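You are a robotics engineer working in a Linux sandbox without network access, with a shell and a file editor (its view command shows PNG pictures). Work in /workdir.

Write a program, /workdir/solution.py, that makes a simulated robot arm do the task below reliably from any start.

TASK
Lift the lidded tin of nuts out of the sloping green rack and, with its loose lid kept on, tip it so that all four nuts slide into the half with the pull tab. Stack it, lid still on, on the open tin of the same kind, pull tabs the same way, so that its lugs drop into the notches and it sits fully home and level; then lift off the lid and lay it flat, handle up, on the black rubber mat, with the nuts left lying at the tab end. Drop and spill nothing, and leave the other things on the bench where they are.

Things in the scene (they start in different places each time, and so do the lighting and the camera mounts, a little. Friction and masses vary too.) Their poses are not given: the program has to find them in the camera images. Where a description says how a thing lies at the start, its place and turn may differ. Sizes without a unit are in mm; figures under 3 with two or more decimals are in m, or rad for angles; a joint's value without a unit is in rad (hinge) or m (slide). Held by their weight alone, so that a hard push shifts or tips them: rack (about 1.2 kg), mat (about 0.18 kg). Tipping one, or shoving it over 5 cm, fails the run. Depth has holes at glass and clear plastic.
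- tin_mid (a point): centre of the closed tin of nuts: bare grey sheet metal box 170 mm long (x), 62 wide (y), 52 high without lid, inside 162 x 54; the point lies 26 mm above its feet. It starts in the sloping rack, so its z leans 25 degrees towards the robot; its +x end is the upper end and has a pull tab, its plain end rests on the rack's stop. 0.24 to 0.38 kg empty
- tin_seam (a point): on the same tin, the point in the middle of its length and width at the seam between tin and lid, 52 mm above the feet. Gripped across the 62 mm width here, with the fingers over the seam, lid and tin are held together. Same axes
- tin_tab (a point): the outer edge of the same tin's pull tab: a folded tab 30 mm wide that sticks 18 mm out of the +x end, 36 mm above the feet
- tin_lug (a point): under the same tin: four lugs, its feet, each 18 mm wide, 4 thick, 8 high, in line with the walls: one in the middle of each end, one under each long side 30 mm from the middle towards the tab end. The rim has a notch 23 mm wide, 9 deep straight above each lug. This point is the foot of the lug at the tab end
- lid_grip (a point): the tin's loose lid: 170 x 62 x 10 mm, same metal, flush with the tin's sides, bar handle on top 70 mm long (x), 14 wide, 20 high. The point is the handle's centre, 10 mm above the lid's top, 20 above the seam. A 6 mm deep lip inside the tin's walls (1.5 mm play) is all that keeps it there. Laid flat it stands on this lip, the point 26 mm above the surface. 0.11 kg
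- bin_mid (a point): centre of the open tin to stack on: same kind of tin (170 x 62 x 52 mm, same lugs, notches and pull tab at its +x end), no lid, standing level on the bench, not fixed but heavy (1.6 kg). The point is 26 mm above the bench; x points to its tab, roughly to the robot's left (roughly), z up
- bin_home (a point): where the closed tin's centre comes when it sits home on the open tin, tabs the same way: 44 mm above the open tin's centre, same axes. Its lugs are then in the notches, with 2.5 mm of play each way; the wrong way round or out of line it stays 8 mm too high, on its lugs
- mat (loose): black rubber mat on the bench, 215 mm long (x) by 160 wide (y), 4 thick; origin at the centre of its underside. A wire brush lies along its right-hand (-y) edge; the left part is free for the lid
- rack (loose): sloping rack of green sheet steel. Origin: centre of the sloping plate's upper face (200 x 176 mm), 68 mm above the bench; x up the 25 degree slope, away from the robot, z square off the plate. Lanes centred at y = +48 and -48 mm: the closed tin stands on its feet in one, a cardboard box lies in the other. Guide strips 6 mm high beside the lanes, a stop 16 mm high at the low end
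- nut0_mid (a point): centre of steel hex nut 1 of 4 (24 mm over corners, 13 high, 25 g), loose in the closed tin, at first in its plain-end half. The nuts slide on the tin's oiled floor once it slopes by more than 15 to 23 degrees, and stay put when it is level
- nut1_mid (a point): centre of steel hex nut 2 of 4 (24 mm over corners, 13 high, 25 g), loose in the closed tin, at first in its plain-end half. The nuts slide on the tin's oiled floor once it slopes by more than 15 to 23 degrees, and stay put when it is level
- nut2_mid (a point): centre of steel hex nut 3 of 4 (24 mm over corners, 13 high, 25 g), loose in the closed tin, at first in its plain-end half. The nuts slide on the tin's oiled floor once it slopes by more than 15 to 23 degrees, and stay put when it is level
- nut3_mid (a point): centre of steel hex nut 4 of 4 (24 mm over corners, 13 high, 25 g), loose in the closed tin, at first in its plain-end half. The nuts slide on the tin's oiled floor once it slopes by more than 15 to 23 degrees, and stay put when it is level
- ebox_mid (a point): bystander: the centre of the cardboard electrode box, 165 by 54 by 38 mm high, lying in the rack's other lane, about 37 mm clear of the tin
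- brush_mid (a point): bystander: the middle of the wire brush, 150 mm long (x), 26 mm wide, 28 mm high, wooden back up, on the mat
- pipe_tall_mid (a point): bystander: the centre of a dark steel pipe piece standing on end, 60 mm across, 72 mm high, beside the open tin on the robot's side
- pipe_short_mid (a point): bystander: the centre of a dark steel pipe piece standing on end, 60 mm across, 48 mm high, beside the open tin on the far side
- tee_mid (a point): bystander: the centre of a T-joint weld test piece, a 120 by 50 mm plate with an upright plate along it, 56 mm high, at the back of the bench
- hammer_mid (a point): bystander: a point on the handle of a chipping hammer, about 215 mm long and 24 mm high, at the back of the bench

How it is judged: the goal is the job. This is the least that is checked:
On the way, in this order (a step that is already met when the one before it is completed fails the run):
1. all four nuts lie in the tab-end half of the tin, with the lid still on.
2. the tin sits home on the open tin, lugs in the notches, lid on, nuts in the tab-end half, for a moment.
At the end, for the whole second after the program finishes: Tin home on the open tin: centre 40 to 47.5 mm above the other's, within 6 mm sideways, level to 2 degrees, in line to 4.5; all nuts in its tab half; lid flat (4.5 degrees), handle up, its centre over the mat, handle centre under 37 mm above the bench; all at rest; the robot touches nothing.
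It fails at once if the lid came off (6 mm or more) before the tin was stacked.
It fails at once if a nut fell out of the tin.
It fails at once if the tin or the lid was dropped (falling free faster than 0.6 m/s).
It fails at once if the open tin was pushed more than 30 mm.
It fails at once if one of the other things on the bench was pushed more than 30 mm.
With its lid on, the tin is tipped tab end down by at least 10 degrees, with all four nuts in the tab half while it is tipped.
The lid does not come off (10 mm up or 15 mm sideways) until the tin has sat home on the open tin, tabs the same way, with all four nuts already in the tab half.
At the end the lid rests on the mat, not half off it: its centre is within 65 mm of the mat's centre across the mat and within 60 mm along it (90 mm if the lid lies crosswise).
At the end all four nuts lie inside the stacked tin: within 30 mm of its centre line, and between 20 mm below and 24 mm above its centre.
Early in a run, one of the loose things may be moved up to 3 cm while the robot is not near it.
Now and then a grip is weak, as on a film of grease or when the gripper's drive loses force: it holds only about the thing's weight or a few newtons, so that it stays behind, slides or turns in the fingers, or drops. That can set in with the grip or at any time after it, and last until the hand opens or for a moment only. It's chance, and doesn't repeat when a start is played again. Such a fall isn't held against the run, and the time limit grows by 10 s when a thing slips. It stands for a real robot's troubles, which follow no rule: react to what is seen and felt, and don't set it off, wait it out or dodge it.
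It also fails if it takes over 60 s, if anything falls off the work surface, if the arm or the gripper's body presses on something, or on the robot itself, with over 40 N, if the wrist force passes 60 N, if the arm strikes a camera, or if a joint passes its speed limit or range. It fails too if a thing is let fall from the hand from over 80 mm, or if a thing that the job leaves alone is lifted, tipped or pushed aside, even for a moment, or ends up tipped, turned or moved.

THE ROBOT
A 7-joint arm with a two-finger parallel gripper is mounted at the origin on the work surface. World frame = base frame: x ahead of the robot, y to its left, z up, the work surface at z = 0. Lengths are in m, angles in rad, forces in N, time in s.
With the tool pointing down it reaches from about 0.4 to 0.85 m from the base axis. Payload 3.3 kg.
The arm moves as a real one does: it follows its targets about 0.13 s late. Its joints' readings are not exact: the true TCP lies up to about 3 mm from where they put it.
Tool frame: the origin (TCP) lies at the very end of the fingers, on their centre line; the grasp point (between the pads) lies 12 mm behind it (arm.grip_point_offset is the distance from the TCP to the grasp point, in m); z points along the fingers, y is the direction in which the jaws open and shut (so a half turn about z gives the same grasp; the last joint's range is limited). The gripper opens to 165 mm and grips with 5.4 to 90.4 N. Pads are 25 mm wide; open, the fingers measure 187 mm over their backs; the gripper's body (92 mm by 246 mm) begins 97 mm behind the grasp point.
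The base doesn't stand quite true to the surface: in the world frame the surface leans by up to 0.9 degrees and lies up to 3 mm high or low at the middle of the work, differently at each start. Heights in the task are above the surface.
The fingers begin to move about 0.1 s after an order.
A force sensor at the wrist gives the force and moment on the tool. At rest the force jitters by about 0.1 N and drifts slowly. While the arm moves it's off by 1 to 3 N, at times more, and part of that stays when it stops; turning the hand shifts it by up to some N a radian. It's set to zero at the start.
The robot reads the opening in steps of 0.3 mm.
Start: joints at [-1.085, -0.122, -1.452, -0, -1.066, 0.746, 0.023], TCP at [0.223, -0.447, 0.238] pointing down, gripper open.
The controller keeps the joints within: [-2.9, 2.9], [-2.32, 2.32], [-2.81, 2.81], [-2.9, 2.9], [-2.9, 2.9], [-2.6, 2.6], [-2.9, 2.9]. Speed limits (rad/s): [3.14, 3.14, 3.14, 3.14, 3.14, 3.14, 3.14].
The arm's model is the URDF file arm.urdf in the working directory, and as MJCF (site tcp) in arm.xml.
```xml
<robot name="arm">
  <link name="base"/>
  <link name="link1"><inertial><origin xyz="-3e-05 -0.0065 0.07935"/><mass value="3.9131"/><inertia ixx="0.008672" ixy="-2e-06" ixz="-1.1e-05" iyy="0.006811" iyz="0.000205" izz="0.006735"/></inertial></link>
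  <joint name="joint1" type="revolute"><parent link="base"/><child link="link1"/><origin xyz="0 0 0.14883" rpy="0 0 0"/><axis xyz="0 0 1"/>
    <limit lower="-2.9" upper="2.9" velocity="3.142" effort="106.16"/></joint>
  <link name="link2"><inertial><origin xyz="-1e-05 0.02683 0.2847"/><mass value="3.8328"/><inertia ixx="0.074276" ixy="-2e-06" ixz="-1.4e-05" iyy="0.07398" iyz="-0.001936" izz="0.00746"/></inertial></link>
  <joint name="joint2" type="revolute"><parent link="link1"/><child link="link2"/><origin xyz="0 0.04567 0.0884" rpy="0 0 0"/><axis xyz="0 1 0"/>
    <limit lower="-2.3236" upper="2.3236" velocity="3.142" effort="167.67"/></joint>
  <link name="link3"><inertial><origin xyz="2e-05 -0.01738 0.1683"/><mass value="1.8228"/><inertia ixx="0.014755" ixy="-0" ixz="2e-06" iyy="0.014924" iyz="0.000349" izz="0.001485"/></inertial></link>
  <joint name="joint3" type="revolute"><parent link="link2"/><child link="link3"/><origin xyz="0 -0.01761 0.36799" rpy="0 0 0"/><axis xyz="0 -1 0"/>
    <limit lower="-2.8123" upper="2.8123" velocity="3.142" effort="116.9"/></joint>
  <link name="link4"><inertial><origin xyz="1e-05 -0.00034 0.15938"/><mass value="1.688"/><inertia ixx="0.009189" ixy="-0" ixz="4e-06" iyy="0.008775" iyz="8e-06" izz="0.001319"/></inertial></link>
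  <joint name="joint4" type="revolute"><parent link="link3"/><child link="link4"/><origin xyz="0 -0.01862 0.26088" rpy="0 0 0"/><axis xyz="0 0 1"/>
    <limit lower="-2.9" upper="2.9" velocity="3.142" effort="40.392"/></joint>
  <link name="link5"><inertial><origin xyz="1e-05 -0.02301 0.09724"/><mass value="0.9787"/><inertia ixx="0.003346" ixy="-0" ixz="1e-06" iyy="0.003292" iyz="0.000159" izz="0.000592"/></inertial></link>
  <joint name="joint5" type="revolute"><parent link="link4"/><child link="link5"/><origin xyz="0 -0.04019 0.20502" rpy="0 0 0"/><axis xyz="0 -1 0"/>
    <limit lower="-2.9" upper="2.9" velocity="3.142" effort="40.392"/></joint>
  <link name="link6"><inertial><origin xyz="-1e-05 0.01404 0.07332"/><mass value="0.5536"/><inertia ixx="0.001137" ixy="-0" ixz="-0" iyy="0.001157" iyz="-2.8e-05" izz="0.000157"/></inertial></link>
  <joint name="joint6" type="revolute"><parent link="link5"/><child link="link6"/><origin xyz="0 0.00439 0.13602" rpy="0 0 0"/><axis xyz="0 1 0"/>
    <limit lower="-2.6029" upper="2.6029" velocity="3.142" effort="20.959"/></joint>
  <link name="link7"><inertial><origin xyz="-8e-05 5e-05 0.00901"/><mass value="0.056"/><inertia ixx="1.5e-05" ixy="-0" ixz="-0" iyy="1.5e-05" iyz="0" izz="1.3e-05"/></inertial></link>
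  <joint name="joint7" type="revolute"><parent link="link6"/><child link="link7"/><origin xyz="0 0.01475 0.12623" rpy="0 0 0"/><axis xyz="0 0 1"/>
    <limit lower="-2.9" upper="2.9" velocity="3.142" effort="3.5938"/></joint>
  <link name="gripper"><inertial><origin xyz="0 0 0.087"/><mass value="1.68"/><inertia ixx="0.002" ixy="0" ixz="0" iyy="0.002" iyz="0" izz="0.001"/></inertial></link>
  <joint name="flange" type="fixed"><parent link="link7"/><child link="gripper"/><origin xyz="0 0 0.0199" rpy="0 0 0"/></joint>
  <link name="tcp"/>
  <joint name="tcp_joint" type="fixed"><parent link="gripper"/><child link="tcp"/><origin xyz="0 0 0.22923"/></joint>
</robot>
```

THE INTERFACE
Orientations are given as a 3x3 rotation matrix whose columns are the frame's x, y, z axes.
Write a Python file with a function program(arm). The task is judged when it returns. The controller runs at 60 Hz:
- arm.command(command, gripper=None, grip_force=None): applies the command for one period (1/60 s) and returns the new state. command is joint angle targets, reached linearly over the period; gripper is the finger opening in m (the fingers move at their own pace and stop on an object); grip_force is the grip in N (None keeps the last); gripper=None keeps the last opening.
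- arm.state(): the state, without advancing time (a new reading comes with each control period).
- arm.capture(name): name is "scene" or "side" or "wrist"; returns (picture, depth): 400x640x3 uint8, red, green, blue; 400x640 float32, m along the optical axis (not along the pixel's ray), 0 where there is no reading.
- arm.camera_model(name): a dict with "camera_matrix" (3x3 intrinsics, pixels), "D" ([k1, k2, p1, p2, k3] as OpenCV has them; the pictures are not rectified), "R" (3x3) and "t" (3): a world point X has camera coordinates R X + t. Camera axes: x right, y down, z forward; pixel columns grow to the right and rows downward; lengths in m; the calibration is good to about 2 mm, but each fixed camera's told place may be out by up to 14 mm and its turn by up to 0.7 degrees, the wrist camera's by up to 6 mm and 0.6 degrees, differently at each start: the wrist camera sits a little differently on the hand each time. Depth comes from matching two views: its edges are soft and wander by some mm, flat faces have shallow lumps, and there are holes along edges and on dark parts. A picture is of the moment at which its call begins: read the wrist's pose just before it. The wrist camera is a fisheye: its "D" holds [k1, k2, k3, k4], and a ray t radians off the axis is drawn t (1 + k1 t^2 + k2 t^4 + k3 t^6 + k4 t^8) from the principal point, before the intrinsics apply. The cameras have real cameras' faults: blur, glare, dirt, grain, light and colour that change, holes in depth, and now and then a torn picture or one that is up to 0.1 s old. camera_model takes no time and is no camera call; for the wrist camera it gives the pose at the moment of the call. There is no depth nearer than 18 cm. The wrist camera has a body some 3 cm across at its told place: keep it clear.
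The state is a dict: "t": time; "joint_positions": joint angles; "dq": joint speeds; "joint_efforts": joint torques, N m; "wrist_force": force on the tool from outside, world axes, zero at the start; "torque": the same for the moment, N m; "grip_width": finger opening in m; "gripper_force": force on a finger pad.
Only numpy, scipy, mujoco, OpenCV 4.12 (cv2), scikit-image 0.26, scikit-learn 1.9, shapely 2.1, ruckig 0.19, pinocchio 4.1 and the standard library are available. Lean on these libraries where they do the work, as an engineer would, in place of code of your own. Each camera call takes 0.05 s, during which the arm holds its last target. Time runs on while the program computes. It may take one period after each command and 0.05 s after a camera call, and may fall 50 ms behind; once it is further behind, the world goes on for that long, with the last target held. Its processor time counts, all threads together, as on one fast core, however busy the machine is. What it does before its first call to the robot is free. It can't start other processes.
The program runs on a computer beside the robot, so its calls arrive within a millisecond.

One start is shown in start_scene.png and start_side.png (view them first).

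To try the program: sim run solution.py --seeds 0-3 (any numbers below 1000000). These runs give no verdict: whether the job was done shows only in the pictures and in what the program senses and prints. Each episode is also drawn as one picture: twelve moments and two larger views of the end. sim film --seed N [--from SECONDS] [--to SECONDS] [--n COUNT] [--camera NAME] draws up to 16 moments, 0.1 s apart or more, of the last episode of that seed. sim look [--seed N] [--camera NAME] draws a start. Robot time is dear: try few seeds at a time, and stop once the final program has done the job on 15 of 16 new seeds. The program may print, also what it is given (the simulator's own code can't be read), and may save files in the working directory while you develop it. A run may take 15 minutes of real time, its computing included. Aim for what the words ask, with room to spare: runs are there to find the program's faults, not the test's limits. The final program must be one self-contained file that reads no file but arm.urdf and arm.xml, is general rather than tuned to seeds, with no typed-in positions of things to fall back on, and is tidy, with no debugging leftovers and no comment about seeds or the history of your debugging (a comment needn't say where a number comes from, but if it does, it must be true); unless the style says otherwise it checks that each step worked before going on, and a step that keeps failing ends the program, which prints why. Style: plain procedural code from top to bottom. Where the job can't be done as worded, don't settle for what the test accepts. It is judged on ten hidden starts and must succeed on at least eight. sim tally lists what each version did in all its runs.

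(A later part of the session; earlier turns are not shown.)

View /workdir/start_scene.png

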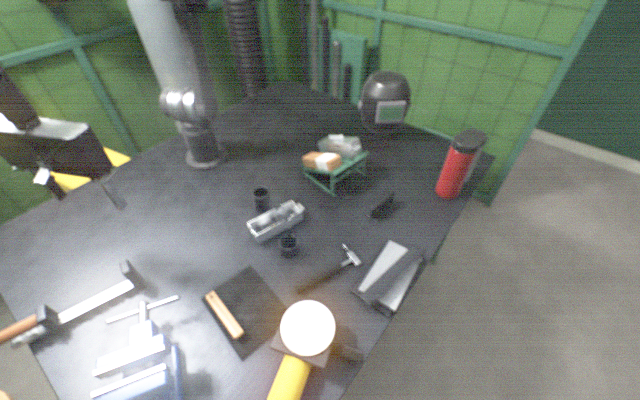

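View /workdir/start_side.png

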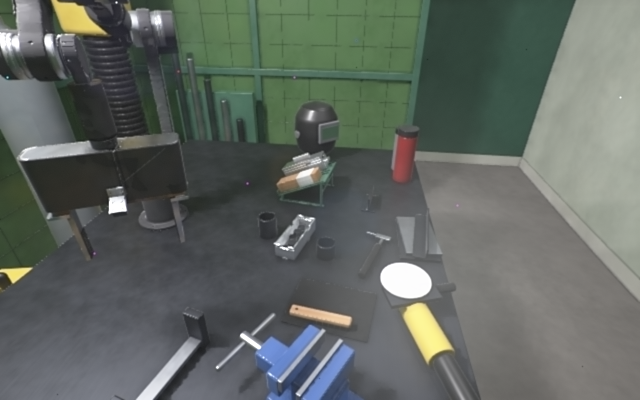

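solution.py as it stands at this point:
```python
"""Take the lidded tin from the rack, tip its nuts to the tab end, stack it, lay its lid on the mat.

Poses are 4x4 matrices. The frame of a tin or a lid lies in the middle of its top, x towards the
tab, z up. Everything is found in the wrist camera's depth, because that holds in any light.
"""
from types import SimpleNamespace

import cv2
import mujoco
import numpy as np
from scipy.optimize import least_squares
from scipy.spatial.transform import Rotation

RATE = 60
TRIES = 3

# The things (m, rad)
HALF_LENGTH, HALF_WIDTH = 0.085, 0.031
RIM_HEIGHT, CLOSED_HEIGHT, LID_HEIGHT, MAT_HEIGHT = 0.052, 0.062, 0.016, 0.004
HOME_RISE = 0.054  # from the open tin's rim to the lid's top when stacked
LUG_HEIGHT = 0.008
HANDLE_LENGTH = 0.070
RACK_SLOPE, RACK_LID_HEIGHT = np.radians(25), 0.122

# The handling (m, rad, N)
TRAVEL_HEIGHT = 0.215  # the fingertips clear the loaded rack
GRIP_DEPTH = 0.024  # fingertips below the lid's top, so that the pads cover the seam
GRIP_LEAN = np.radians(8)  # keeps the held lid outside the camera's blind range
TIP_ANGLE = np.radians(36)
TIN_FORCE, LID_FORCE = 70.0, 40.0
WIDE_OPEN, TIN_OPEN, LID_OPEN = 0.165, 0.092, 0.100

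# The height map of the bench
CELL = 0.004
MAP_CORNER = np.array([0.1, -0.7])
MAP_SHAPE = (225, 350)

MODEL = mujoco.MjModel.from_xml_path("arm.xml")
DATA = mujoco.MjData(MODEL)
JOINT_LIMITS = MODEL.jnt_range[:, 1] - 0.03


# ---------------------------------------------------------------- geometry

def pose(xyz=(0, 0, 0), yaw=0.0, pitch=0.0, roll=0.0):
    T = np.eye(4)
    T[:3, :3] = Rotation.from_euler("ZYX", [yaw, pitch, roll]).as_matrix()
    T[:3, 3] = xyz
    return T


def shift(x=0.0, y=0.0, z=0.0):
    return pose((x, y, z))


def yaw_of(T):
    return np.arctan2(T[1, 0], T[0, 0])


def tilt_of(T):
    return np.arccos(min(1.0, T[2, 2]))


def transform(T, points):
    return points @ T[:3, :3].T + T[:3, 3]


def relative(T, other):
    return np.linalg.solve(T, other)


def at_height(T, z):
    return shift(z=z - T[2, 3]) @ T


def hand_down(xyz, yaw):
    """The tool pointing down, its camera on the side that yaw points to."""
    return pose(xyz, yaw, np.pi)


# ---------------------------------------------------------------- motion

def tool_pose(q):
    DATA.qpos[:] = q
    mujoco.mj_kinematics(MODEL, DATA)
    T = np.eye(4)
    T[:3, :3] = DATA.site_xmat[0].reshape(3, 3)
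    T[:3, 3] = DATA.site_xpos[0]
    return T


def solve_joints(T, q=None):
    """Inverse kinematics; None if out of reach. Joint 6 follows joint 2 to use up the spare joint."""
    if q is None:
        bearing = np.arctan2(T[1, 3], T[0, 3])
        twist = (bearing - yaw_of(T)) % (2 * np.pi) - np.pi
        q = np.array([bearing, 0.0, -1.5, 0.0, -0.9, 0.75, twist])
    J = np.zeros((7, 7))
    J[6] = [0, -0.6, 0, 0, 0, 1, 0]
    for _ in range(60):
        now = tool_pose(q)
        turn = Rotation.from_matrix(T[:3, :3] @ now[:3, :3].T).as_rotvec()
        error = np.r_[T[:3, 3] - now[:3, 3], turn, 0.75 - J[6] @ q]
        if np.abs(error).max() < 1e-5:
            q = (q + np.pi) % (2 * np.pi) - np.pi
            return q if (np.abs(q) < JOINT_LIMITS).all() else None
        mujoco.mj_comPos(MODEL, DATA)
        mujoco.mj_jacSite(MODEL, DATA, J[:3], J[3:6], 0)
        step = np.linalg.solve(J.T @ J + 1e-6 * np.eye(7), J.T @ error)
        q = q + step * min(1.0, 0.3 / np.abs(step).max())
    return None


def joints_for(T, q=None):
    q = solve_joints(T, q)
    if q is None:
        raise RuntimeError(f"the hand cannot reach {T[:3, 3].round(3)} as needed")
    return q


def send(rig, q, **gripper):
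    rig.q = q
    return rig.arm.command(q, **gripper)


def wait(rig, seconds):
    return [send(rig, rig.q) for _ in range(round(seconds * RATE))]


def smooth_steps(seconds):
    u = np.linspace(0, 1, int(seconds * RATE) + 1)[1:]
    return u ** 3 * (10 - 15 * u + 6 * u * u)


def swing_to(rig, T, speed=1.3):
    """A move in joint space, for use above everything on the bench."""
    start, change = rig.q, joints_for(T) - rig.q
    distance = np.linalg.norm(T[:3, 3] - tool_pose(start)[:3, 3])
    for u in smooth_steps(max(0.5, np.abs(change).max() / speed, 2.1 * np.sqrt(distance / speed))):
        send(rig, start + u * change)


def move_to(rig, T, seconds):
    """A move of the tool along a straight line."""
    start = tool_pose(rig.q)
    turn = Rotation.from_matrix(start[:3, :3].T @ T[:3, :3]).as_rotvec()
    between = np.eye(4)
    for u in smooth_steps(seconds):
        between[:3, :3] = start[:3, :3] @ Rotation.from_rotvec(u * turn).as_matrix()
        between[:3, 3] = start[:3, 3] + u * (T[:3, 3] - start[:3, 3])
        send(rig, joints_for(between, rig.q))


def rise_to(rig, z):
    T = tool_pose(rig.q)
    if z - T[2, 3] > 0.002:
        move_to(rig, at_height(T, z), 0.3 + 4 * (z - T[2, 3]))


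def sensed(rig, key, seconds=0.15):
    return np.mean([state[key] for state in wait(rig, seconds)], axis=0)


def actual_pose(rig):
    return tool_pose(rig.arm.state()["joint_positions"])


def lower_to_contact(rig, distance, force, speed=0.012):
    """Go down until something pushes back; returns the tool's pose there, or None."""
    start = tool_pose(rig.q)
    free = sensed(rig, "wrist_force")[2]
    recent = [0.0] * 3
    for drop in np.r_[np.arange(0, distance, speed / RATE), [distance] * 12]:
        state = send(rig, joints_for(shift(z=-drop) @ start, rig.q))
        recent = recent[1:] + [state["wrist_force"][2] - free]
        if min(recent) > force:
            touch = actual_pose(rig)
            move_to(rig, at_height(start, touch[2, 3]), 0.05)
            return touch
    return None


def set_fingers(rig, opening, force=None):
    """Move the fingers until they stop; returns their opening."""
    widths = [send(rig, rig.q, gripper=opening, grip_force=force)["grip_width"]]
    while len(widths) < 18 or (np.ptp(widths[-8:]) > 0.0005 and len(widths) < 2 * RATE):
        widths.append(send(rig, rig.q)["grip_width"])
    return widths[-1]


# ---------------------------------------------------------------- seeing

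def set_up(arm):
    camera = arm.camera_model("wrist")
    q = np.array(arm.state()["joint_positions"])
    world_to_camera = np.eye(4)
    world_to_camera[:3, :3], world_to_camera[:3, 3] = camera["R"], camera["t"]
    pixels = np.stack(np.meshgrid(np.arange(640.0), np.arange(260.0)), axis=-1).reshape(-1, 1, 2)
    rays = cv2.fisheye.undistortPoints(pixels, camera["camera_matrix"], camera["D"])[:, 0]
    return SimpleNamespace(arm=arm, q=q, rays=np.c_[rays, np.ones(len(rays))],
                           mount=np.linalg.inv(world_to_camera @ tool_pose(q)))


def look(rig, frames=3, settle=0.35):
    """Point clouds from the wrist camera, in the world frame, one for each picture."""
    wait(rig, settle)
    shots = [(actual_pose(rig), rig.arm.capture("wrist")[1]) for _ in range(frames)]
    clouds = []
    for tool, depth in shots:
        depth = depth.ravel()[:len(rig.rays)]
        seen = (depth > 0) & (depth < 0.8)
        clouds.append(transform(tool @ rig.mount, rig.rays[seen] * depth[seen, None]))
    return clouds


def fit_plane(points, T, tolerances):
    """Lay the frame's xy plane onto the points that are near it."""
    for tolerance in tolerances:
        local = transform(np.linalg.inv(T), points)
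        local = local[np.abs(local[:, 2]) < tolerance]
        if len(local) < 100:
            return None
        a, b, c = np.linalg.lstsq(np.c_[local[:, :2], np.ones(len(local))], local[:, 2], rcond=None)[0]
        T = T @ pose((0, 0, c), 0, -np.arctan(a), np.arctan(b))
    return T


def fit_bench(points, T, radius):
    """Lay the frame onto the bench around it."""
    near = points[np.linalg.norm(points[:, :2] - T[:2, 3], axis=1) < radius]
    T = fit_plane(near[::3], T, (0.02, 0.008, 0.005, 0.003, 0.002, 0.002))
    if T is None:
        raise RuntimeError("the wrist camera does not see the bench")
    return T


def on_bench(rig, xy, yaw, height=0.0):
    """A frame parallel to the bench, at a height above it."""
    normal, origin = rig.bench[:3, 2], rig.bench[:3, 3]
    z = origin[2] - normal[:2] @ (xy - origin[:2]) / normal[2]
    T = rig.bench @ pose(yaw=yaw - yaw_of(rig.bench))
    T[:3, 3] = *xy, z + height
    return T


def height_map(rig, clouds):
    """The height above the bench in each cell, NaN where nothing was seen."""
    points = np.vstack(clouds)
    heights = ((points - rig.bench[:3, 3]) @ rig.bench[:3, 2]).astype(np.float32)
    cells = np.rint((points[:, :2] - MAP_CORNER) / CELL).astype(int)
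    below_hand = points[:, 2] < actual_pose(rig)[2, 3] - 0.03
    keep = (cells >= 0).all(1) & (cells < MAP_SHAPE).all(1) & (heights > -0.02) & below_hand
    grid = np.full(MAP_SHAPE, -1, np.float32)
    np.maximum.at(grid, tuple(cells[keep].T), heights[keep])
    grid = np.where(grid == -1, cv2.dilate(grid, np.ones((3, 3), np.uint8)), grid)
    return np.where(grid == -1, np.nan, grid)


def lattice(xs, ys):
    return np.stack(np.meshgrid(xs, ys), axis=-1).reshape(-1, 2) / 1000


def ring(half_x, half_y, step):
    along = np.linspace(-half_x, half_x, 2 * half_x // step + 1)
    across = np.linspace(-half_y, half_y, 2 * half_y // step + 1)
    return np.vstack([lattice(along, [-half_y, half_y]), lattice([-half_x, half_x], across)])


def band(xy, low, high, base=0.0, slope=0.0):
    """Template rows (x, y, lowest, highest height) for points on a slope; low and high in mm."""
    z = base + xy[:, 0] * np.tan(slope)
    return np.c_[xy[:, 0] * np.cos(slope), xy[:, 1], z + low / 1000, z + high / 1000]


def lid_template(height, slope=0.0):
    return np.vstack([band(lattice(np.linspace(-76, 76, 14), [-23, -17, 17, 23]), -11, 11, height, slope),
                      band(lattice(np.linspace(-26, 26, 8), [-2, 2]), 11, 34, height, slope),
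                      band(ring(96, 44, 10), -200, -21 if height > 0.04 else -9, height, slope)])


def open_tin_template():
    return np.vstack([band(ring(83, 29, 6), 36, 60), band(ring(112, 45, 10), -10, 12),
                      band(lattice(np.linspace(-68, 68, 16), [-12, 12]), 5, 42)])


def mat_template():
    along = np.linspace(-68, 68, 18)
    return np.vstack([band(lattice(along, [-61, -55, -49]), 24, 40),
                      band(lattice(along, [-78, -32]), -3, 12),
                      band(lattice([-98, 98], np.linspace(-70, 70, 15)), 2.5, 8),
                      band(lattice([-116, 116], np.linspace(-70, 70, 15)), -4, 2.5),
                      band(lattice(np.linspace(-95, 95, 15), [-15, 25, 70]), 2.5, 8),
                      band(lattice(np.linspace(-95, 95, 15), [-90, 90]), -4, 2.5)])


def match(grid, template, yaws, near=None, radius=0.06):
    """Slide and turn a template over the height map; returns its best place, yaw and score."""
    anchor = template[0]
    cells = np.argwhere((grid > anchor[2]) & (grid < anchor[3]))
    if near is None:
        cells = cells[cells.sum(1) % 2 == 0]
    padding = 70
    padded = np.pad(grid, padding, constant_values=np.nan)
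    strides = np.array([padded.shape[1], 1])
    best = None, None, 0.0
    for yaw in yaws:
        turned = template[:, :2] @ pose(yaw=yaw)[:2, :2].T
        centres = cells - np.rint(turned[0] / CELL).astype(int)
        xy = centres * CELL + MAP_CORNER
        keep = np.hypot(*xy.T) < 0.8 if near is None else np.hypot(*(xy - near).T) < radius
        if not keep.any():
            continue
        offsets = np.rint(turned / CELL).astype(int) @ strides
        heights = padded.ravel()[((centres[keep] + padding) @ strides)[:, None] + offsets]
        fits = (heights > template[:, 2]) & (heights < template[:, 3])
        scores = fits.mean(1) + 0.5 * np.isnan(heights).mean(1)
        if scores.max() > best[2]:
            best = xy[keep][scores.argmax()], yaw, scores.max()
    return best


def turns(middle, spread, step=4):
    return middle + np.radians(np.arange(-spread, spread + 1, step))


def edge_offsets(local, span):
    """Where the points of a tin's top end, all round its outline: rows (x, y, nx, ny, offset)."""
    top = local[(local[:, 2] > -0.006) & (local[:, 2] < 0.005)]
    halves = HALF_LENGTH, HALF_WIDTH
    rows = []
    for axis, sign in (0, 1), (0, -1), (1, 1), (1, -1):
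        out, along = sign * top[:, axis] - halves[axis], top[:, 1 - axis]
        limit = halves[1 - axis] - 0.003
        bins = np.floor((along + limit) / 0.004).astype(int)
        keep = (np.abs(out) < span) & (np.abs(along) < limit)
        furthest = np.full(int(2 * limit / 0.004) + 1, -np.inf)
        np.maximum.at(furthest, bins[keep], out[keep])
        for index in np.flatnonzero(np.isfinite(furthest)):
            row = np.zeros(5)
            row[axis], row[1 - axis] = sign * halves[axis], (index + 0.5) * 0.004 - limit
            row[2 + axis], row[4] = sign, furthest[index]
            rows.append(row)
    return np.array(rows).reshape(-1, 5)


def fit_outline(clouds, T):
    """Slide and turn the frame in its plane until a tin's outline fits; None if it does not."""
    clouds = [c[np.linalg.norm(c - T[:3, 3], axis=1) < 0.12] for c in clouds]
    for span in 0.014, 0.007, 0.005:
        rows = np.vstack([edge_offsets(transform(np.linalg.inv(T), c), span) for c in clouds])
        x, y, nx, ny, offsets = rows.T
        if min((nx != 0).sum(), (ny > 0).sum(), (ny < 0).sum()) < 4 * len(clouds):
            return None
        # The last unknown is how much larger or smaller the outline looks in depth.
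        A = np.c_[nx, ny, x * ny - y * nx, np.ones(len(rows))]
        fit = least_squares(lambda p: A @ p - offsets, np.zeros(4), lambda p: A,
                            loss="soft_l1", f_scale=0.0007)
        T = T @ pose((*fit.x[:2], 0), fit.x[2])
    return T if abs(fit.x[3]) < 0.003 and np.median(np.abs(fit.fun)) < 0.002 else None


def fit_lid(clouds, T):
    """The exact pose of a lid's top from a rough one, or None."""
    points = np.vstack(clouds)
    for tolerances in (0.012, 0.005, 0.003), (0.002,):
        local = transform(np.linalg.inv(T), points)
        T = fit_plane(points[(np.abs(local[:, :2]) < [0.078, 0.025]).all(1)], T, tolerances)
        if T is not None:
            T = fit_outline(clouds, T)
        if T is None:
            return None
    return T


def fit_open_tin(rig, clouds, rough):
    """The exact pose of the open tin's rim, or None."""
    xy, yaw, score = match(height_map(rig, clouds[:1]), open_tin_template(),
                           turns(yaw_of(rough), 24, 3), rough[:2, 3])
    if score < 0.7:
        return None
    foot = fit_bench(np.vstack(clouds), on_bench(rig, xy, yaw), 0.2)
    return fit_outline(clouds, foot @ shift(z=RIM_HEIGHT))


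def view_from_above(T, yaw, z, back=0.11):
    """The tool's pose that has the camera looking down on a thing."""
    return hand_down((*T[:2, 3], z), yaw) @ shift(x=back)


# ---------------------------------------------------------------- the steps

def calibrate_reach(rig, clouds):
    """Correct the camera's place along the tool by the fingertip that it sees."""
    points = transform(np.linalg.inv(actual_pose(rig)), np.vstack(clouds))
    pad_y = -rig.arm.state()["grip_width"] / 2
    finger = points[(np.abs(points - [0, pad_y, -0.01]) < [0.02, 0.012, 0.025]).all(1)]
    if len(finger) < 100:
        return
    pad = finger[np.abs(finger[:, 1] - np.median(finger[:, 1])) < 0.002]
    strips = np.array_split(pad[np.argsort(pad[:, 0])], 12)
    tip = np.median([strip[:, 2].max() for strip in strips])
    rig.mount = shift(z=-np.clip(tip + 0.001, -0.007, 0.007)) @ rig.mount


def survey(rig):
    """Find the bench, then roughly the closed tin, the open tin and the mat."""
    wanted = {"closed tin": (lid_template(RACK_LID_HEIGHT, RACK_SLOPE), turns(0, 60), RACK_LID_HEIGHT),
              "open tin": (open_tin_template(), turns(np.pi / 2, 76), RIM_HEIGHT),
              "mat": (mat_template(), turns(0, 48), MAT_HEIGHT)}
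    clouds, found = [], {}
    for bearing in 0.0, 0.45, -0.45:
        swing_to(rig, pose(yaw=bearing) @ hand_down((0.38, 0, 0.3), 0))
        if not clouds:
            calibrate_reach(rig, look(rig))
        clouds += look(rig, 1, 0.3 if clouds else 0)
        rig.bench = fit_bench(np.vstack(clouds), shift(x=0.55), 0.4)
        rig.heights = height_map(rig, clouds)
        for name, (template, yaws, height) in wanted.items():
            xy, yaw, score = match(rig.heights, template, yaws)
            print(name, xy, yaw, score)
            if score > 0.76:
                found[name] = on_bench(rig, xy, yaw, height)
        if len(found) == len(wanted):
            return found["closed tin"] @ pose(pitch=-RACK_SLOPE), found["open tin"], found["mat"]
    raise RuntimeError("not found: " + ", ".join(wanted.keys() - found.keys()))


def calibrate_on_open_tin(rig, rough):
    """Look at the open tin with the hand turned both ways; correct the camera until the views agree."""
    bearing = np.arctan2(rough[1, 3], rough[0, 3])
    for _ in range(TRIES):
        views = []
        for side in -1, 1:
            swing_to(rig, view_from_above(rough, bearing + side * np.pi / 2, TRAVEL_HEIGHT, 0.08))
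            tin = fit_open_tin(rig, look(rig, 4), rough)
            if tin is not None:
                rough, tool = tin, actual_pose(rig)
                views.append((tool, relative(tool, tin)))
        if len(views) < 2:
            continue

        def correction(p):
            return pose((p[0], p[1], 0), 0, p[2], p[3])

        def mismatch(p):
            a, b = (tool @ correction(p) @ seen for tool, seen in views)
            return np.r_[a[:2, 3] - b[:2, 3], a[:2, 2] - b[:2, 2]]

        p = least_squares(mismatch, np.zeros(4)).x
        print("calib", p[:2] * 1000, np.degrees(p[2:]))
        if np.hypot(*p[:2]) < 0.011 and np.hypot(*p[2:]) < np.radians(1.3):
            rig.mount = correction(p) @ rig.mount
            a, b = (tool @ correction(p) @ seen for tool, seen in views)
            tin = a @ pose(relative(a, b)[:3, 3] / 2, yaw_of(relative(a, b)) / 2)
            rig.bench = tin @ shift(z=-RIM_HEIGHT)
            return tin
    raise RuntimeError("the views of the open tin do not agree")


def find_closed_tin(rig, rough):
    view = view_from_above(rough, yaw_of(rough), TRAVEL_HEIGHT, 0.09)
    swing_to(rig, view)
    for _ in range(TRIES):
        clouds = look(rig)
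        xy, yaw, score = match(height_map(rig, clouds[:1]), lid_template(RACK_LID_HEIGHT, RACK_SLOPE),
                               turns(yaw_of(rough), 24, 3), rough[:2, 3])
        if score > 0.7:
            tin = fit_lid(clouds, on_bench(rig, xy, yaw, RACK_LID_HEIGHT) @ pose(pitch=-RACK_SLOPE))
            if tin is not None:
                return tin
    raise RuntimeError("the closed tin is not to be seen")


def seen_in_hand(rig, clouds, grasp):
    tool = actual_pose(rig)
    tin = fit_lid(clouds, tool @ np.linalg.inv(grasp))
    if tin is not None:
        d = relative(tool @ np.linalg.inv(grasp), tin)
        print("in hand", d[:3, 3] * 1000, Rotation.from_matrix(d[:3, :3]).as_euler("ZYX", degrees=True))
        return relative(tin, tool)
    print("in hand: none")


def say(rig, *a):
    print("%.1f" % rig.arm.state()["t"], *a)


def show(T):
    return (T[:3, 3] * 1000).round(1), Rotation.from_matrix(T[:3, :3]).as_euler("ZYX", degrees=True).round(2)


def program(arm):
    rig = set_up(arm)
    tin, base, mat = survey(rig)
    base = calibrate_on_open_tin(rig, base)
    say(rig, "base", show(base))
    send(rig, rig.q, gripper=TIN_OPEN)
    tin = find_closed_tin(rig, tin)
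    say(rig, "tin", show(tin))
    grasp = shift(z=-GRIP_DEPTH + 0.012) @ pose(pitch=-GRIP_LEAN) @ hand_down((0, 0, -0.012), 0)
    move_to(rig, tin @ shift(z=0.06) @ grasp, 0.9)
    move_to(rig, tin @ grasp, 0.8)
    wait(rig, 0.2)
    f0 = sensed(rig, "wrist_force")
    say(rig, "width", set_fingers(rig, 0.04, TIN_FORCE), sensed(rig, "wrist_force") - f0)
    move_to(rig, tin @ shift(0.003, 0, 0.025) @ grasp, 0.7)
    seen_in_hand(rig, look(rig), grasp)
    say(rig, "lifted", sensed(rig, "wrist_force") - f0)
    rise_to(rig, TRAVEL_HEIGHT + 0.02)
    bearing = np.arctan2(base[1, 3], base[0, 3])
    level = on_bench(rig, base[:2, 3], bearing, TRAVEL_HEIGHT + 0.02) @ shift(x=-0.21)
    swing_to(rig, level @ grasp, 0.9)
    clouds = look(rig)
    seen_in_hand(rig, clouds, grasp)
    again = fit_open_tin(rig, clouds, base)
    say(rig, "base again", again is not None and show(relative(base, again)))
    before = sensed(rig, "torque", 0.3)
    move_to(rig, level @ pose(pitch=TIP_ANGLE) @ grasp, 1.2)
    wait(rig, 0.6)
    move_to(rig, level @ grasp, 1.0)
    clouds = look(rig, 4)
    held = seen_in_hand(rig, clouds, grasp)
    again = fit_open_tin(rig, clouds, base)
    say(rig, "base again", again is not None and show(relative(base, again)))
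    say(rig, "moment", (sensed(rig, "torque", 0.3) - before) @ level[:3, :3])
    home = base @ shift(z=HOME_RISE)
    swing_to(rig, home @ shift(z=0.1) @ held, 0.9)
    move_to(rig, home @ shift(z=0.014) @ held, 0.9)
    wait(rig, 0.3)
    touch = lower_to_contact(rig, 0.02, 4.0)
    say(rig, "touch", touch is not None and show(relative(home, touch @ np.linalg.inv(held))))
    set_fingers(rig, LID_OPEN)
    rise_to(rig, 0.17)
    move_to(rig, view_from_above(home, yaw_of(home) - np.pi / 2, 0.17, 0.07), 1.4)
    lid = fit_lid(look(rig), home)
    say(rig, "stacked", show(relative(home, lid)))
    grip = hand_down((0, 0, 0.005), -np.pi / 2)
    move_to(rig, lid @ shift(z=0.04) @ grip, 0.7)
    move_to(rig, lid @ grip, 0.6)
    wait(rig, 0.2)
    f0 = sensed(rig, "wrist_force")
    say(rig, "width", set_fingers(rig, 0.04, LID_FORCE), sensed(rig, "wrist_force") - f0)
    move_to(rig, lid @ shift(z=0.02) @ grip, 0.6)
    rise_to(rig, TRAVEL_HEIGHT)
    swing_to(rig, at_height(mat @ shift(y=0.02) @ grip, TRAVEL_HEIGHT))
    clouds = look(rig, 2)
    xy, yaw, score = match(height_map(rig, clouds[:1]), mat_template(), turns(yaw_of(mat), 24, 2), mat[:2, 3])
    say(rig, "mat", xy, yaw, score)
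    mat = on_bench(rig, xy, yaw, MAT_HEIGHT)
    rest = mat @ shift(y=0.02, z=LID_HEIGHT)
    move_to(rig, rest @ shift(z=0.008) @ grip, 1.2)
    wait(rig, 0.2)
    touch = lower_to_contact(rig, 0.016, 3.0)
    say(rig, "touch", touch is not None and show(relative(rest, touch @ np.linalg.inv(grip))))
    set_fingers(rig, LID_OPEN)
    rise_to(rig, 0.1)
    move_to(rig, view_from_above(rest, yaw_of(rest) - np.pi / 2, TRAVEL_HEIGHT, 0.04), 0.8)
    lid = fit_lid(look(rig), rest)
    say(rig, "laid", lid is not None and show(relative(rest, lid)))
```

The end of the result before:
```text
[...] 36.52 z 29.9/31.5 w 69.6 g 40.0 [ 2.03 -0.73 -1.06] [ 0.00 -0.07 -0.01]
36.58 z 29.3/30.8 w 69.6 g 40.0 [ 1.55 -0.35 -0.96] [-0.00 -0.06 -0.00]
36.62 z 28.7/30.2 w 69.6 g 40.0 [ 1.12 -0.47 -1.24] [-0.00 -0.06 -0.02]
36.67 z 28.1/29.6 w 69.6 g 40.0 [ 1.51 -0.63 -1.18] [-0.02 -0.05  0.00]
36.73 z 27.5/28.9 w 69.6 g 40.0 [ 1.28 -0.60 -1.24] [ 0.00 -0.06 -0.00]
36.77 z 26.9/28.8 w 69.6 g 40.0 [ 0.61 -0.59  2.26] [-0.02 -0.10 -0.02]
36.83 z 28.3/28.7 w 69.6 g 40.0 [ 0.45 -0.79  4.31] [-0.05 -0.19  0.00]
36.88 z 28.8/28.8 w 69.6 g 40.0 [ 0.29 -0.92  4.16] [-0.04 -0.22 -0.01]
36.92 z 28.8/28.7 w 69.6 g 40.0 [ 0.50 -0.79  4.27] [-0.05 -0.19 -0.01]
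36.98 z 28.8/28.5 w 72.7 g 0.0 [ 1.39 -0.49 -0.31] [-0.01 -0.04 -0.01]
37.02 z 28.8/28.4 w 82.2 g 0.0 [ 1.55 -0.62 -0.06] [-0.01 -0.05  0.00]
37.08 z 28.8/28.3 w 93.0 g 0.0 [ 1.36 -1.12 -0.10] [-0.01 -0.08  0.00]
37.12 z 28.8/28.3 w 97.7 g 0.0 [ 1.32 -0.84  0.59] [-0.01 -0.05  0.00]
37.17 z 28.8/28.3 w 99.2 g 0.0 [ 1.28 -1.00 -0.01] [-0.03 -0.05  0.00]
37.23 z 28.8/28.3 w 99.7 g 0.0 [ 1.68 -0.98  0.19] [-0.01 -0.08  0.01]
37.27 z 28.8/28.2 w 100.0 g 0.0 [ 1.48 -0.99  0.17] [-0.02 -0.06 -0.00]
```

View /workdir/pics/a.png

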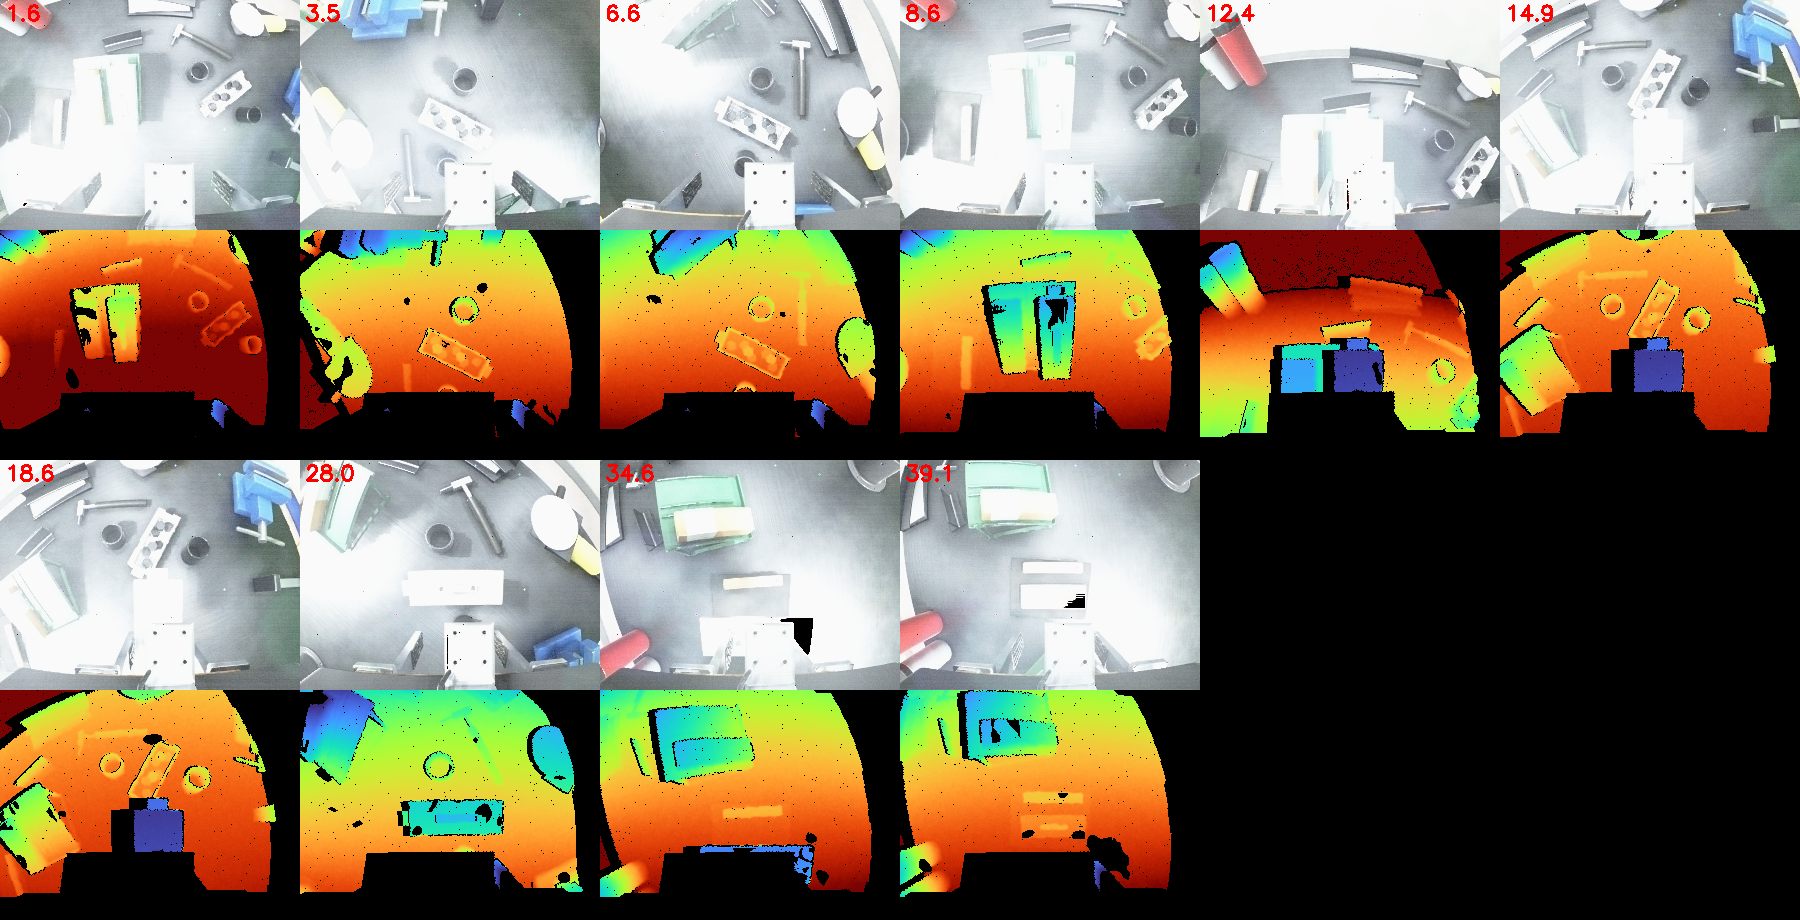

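```bash
cd /workdir; python3 - <<'E'
s=open('solution.py').read()
s=s.replace('''    clouds = look(rig, 2)
    xy,''','''    clouds = look(rig, 2)
    rig.bench = fit_bench(clouds[0], on_bench(rig, mat[:2, 3], 0), 0.3)
    xy,''')
s=s.replace('''    home = base @ shift(z=HOME_RISE)
''','''    home = base @ shift(z=HOME_RISE)
    d = grasp @ np.linalg.inv(held)
    e = Rotation.from_matrix(d[:3, :3]).as_euler("ZYX")
    held = np.linalg.inv(pose((d[0, 3], 0, d[2, 3]), 0.5 * e[0], e[1])) @ grasp
'''.replace('grasp @ np.linalg.inv(held)','grasp @ np.linalg.inv(held)'))
open('solution.py','w').write(s)
s=s.replace('''    set_fingers(rig, LID_OPEN)
    rise_to(rig, 0.17)''','''    T0 = shift(z=0.003) @ tool_pose(rig.q)
    move_to(rig, T0, 0.4)
    res = []
    for ax in 0, 1:
        for sg in 1, -1:
            wait(rig, 0.2); f0 = sensed(rig, "wrist_force"); u = home[:3, ax] * sg; hit = np.nan
            for d in np.arange(0, 0.009, 0.008 / RATE):
                st = send(rig, joints_for(pose(u * d) @ T0, rig.q))
                if (st["wrist_force"] - f0) @ u < -2.5:
                    hit = (actual_pose(rig) @ np.linalg.inv(held) - home)[:3, 3] @ home[:3, ax]; break
            res.append(hit * 1000); move_to(rig, T0, 0.3)
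    print("PLAY", np.array(res), "centre", np.array(res).reshape(2, 2).mean(1))
    move_to(rig, shift(z=-0.003) @ T0, 0.4); wait(rig, 0.2)
    set_fingers(rig, LID_OPEN)
    rise_to(rig, 0.17)''')
open('dev/probe.py','w').write(s+open('dev/rec.py').read())
E
sim run dev/probe.py --seeds 2-9 | grep -v drawn
```

```text
seed 2: ran (44.64 s, 0.29 s of it while the program computed)
  peaks (forces smoothed over 0.04 s; joint_speed as a share of its limit): {'wrist_N': 28.7, 'joint_speed': 0.78}
  printed:
    closed tin [0.532 0.212] 0.06981317007977318 0.9192307692307692
    open tin [ 0.552 -0.164] 0.9424777960769379 0.8850574712643678
    mat [0.5   0.048] -0.20943951023931956 0.9133333333333333
    calib [-5.162  1.289] [-0.028 -0.253]
    6.8 base (array([ 556.2, -155.6,   46.5]), array([52.2 , -0.48, -0.12]))
    8.9 tin (array([534.1, 216.1, 118.2]), array([  8.87, -25.5 ,   0.34]))
    11.5 width 0.061680000000000006 [-0.997 -0.234  1.517]
    in hand [-0.88   1.032  0.219] [-0.327 -0.221  0.701]
    12.9 lifted [-0.019  0.295 -5.088]
    in hand [-0.166 -0.036  0.419] [-0.052 -0.109  0.561]
    15.5 base again (array([-2.2, -0.7,  1.5]), array([ 0.39, -0.08,  0.05]))
    in hand [-0.589  0.998  0.315] [-0.457  0.001  0.647]
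    19.2 base again (array([-2. , -0.7,  1.5]), array([ 0.53, -0.1 ,  0.02]))
    19.5 moment [-0.001  0.108  0.   ]
    23.8 touch (array([ 0. , -0.4, -0.6]), array([-0.  , -0.02, -0.07]))
    PLAY [ 1.983 -2.429  3.791 -0.73 ] centre [-0.223  1.531]
    33.1 stacked (array([-0.9, -1.6,  0.1]), array([ 0.47,  0.05, -0.11]))
    35.3 width 0.069647 [-0.186 -0.025  0.476]
    38.2 mat [0.504 0.052] -0.1745388149182186 0.8600000000000001
    40.8 touch (array([-0.1, -0.1, -2.5]), array([ 0.06,  0.01, -0.  ]))
    43.2 laid (array([ 0.5,  0.2, -0.1]), array([ 0.06, -0.04, -0.27]))
    /workdir/data/r_877505510.pkl t=43.2
seed 3: ran (43.43 s, 0.26 s of it while the program computed)
  peaks (forces smoothed over 0.04 s; joint_speed as a share of its limit): {'wrist_N': 7.85, 'joint_speed': 0.77}
  printed:
    closed tin [ 0.488 -0.224] 0.4886921905584123 0.9538461538461539
    open tin [0.644 0.056] 0.8726646259971648 0.8850574712643678
    mat [0.448 0.352] 0.0 0.8711111111111111
    calib [-0.631 -0.134] [-0.245  0.269]
    6.8 base (array([639.3,  57. ,  48.8]), array([49.02, -0.8 , -0.89]))
    8.4 tin (array([ 491.2, -224. ,  112.4]), array([ 26.22, -25.77,  -0.49]))
    11.0 width 0.061680000000000006 [-0.054  0.817  0.564]
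    in hand [-1.679  0.926 -1.286] [-0.672 -0.021  0.325]
    12.3 lifted [ 0.192  0.296 -5.557]
    in hand [-1.446  0.912 -1.116] [-0.649  0.083  0.402]
    15.2 base again (array([-1.7, -1.6,  1.5]), array([-0.75, -0.1 , -0.01]))
    in hand [-1.939  0.887 -1.241] [-0.743  0.189  0.352]
    18.9 base again (array([-1.7, -1.5,  1.6]), array([-0.33, -0.1 , -0.01]))
    19.2 moment [ 0.009  0.107 -0.002]
    23.0 touch (array([-0.2,  0.1, -0.7]), array([-0.02, -0.  , -0.  ]))
    PLAY [ 0.297 -0.595  3.502 -2.064] centre [-0.149  0.719]
    32.1 stacked (array([ 0.4, -1.1, -0. ]), array([ 0.26,  0.1 , -0.01]))
    34.3 width 0.069647 [0.063 0.251 0.308]
    37.1 mat [0.448 0.352] 0.034906582037761286 0.8822222222222222
    39.6 touch (array([-0.2, -0. , -0.2]), array([ 0.  ,  0.02, -0.02]))
    42.0 laid (array([ 1.3, -0.5, -0.2]), array([0.38, 0.13, 0.2 ]))
    /workdir/data/r_866319714.pkl t=42.0
seed 4: ran (45.24 s, 0.21 s of it while the program computed)
  peaks (forces smoothed over 0.04 s; joint_speed as a share of its limit): {'wrist_N': 8.4, 'joint_speed': 0.78}
  printed:
    closed tin [0.444 0.144] 0.0 0.9038461538461539
    open tin [ 0.532 -0.292] 1.2217304763960306 0.867816091954023
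    mat [ 0.504 -0.064] -0.13962634015954636 0.8888888888888888
    calib [-0.15  -0.651] [-0.247  0.111]
    6.8 base (array([ 527.5, -293.1,   53.1]), array([70.57,  0.6 ,  0.17]))
    8.9 tin (array([443.8, 145.8, 120.9]), array([  2.76, -24.87,  -0.82]))
    11.5 width 0.061680000000000006 [ 1.095  0.626 -0.041]
    in hand [ 0.58   0.942 -0.083] [-0.755 -0.773  0.071]
    12.9 lifted [ 0.156 -0.154 -5.532]
    in hand [ 1.038  0.156 -0.048] [-0.406 -0.86   0.088]
    15.5 base again (array([-2. ,  0.2,  1.6]), array([ 0.07, -0.01, -0.05]))
    in hand [ 0.631  0.905 -0.112] [-0.623 -0.585  0.009]
    19.2 base again (array([-2.1,  0. ,  1.6]), array([ 0.01, -0.  , -0.06]))
    19.5 moment [0.001 0.117 0.005]
    24.4 touch (array([ 0.1, -0.1, -0.4]), array([ 0.02,  0.01, -0.  ]))
    PLAY [ 2.479 -2.609  3.687 -1.815] centre [-0.065  0.936]
    33.8 stacked (array([-1.4, -1.6,  0.4]), array([ 0.15,  0.1 , -0.16]))
    36.0 width 0.069647 [0.185 0.562 0.366]
    39.0 mat [ 0.5   -0.064] -0.10472115481332772 0.8533333333333333
    41.5 touch (array([0.1, 0.2, 0.2]), array([ 0.01,  0.01, -0.01]))
    43.9 laid (array([1.1, 0.1, 0.2]), array([ 0.14, -0.03, -0.22]))
    /workdir/data/r_871952817.pkl t=43.9
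seed 5: ran (43.03 s, 0.21 s of it while the program computed)
  peaks (forces smoothed over 0.04 s; joint_speed as a share of its limit): {'wrist_N': 7.49, 'joint_speed': 0.77}
  printed:
    closed tin [ 0.52  -0.064] 0.06981317007977318 0.9384615384615385
    open tin [0.512 0.272] 1.2217304763960306 0.8793103448275862
    mat [ 0.492 -0.24 ] -0.20943951023931956 0.8377777777777778
    calib [3.219 1.563] [-0.07 -0.05]
    6.8 base (array([501.5, 263.9,  50.1]), array([68.88, -0.75, -0.11]))
    8.5 tin (array([518.1, -62. , 114.2]), array([  4.54, -25.28,   0.65]))
    11.1 width 0.061680000000000006 [-0.832  0.923  1.504]
    in hand [-1.066  1.11   0.204] [-0.717  0.048  0.305]
    12.4 lifted [-0.064 -0.221 -4.77 ]
    in hand [-0.79   1.777  0.302] [-1.221 -0.017  0.277]
    15.0 base again (array([-0.8, -2.5,  1.6]), array([-0.09, -0.09,  0.04]))
    in hand [-1.375  0.996  0.396] [-0.807  0.315  0.142]
    18.7 base again (array([-1.1, -2.4,  1.6]), array([ 0.09, -0.1 ,  0.05]))
    19.0 moment [0.001 0.105 0.003]
    22.7 touch (array([ 0.1, -0.2,  0.3]), array([-0.11, -0.03, -0.02]))
    PLAY [ 0.904  0.237  3.397 -1.683] centre [0.57  0.857]
    31.7 stacked (array([ 0.2, -1.9,  0.6]), array([ 0.45, -0.02, -0.04]))
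    33.9 width 0.069647 [-0.534 -0.112 -0.082]
    36.8 mat [ 0.484 -0.236] -0.17452895150626732 0.8444444444444444
    39.2 touch (array([-0. , -0.1,  0.6]), array([ 0.03,  0.01, -0.  ]))
    41.6 laid (array([ 0.9, -1.4,  0.3]), array([-0.43,  0.11,  0.5 ]))
    /workdir/data/r_866225791.pkl t=41.6
seed 6: ran (44.13 s, 0.25 s of it while the program computed)
  peaks (forces smoothed over 0.04 s; joint_speed as a share of its limit): {'wrist_N': 8.35, 'joint_speed': 0.77}
  printed:
    closed tin [0.532 0.112] 0.20943951023931956 0.8923076923076924
    open tin [0.452 0.324] 1.710422666954443 0.8448275862068966
    mat [ 0.552 -0.268] 0.20943951023931956 0.8177777777777778
    calib [-1.649  1.208] [-0.25   0.182]
    6.8 base (array([452.8, 327. ,  54.3]), array([100.12,  -0.15,   0.18]))
    8.7 tin (array([531.3, 114.9, 120.7]), array([ 11.18, -24.84,  -0.19]))
    11.3 width 0.061680000000000006 [0.212 0.08  0.008]
    in hand [-0.724 -0.283  0.407] [0.332 0.105 0.761]
    12.6 lifted [ 0.051 -0.299 -5.45 ]
    in hand [-0.371  0.233  0.677] [0.058 0.045 0.654]
    15.1 base again (array([-0.8, -0.6,  1.6]), array([ 0.05, -0.07, -0.01]))
    in hand [-0.655 -0.036  0.551] [0.185 0.253 0.66 ]
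    18.8 base again (array([-0.9, -0.9,  1.6]), array([ 0.16, -0.07,  0.  ]))
    19.1 moment [-0.008  0.129  0.01 ]
    23.2 touch (array([ 0.1, -0.3, -0.5]), array([-0.08, -0.02, -0.03]))
    PLAY [ 2.335 -2.579  3.57  -1.89 ] centre [-0.122  0.84 ]
    32.7 stacked (array([-1.2, -1.7,  0. ]), array([ 0.11, -0.07, -0.16]))
    34.9 width 0.069647 [-0.151  0.312  0.523]
    37.9 mat [ 0.552 -0.268] 0.17454051017476835 0.8266666666666667
    40.4 touch (array([0.1, 0.1, 0.2]), array([0.06, 0.02, 0.01]))
    42.8 laid (array([-0.5, -1.2,  0.2]), array([-0.38, -0.09, -0.26]))
    /workdir/data/r_978025334.pkl t=42.8
seed 7: ran (45.82 s, 0.28 s of it while the program computed)
  peaks (forces smoothed over 0.04 s; joint_speed as a share of its limit): {'wrist_N': 7.68, 'joint_speed': 0.78}
  printed:
    closed tin [0.48  0.128] 0.13962634015954636 0.9346153846153846
    open tin [ 0.632 -0.24 ] 1.7802358370342162 0.8764367816091955
    mat [0.468 0.38 ] -0.06981317007977318 0.88
    calib [-1.373 -2.115] [-0.424 -0.108]
    6.8 base (array([ 630.6, -243.2,   46.2]), array([100.92,  -0.23,  -0.66]))
    8.8 tin (array([483.3, 127.2, 117.9]), array([ 11.29, -25.82,   0.12]))
    11.4 width 0.061680000000000006 [-0.081 -0.093  0.516]
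    in hand [ 0.805  0.469 -0.979] [ 0.073 -0.58   0.033]
    12.7 lifted [ 0.147  0.134 -5.558]
    in hand [ 1.467  1.207 -0.712] [-0.674 -0.539  0.025]
    15.2 base again (array([-2.4,  0.3,  1.5]), array([ 0.32,  0.04, -0.02]))
    in hand [ 1.189  0.999 -1.062] [-0.529 -0.436  0.039]
    18.9 base again (array([-2.6,  0.6,  1.5]), array([ 0.2 ,  0.02, -0.02]))
    19.2 moment [0.004 0.11  0.003]
    24.5 touch (array([-0.1,  0.2, -0.4]), array([-0.,  0.,  0.]))
    PLAY [ 2.033 -1.627  3.094 -1.691] centre [0.203 0.702]
    33.9 stacked (array([-0.5, -1.1,  0.1]), array([ 0.75,  0.06, -0.08]))
    36.0 width 0.069647 [0.116 0.244 0.453]
    40.0 mat [0.472 0.376] -0.13962613975867438 0.8733333333333334
    42.1 touch (array([ 0. , -0.3,  5. ]), array([ 0.  ,  0.02, -0.04]))
    44.4 laid (array([ 0.4, -0.9, -0.1]), array([ 0.02, -0.04,  0.11]))
    /workdir/data/r_978600616.pkl t=44.4
seed 8: ran (47.4 s, 0.43 s of it while the program computed)
  peaks (forces smoothed over 0.04 s; joint_speed as a share of its limit): {'wrist_N': 7.42, 'joint_speed': 0.78}
  printed:
    closed tin [0.548 0.208] -0.2792526803190927 0.9307692307692308
    open tin [0.616 0.02 ] 1.5009831567151233 0.8850574712643678
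    mat [ 0.58 -0.34] -0.13962634015954636 0.6
    closed tin [0.548 0.208] -0.2792526803190927 0.9923076923076923
    open tin [0.616 0.02 ] 1.5009831567151233 0.896551724137931
    mat [ 0.584 -0.336] 0.0 0.5933333333333333
    closed tin [0.544 0.208] -0.20943951023931956 0.9846153846153847
    open tin [0.616 0.02 ] 1.5009831567151233 0.8908045977011494
    mat [ 0.58  -0.356] -0.06981317007977318 0.8666666666666667
    calib [-3.263 -1.392] [-0.128 -0.306]
    9.4 base (array([617. ,  23.1,  47.4]), array([88.  ,  0.3 , -0.03]))
    11.8 tin (array([548.3, 209.6, 115.5]), array([ -9.75, -25.06,  -0.46]))
    14.4 width 0.061680000000000006 [ 2.327  0.482 -1.345]
    in hand [-0.765  1.029  1.162] [-0.152  0.019  1.181]
    15.8 lifted [ 0.212 -0.365 -5.148]
    in hand [-0.783  1.155  0.954] [-0.638 -0.124  1.219]
    18.2 base again (array([-1.9, -0.3,  1.7]), array([-0.23, -0.15, -0.01]))
    in hand [-1.232  1.07   1.103] [-0.53   0.163  1.26 ]
    21.9 base again (array([-2.8, -0.3,  1.7]), array([ 0.02, -0.13,  0.01]))
    22.2 moment [ 0.006  0.105 -0.008]
    26.8 touch (array([ 0.1, -0.1,  0.1]), array([ 0.02, -0.01,  0.01]))
    PLAY [ 2.331 -3.002  3.359 -1.758] centre [-0.336  0.801]
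    36.2 stacked (array([-1.1, -2.6,  0.2]), array([-0.24,  0.07,  0.05]))
    38.4 width 0.069647 [ 0.03  -0.195  0.529]
    41.1 mat [ 0.584 -0.356] -0.06981105488242492 0.8533333333333334
    43.6 touch (array([0. , 0.1, 0.1]), array([0.  , 0.01, 0.  ]))
    46.0 laid (array([-0.5, -0.7,  0.2]), array([ 0.5 , -0.04,  0.06]))
    /workdir/data/r_988404199.pkl t=46.0
seed 9: ran (46.2 s, 0.2 s of it while the program computed)
  peaks (forces smoothed over 0.04 s; joint_speed as a share of its limit): {'wrist_N': 7.79, 'joint_speed': 0.77}
  printed:
    closed tin [ 0.56  -0.036] 0.2792526803190927 0.9576923076923077
    open tin [ 0.58  -0.248] 1.9896753472735358 0.896551724137931
    mat [0.66  0.292] -0.3490658503988659 0.8444444444444444
    calib [-0.584  2.752] [ 0.306 -0.121]
    6.8 base (array([ 577.4, -241.7,   48.8]), array([114.19,   0.44,   0.65]))
    8.3 tin (array([560.4, -30.3, 115.8]), array([ 12.32, -24.61,  -1.23]))
    10.9 width 0.061680000000000006 [-1.687  0.259  1.64 ]
    in hand [-0.285  0.128  0.291] [-0.054 -0.034  0.765]
    12.2 lifted [-0.134 -0.144 -5.597]
    in hand [0.131 1.02  0.495] [-0.589  0.068  0.736]
    14.6 base again (array([-2.2,  1.1,  1.6]), array([ 0.06, -0.04, -0.07]))
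    in hand [-0.471  1.225  0.256] [-0.488  0.102  0.821]
    18.3 base again (array([-2.5,  1.1,  1.7]), array([-0.  , -0.01, -0.09]))
    18.6 moment [ 0.001  0.104 -0.007]
    24.1 touch (array([ 0. , -0.2,  0.1]), array([ 0.01,  0.01, -0.01]))
    PLAY [ 3.069 -1.639  2.56  -2.242] centre [0.715 0.159]
    33.6 stacked (array([-1.1, -0.6,  0.1]), array([ 0.11, -0.03, -0.16]))
    35.8 width 0.069647 [-0.035  0.251  0.677]
    40.0 mat [0.652 0.3  ] -0.24432937991309664 0.82
    42.4 touch (array([-0.3,  0.4,  0.3]), array([ 0.04,  0.02, -0.01]))
    44.8 laid (array([1.3, 0. , 0.1]), array([ 0.15, -0.04,  0.06]))
    /workdir/data/r_991301100.pkl t=44.8
8 run
```

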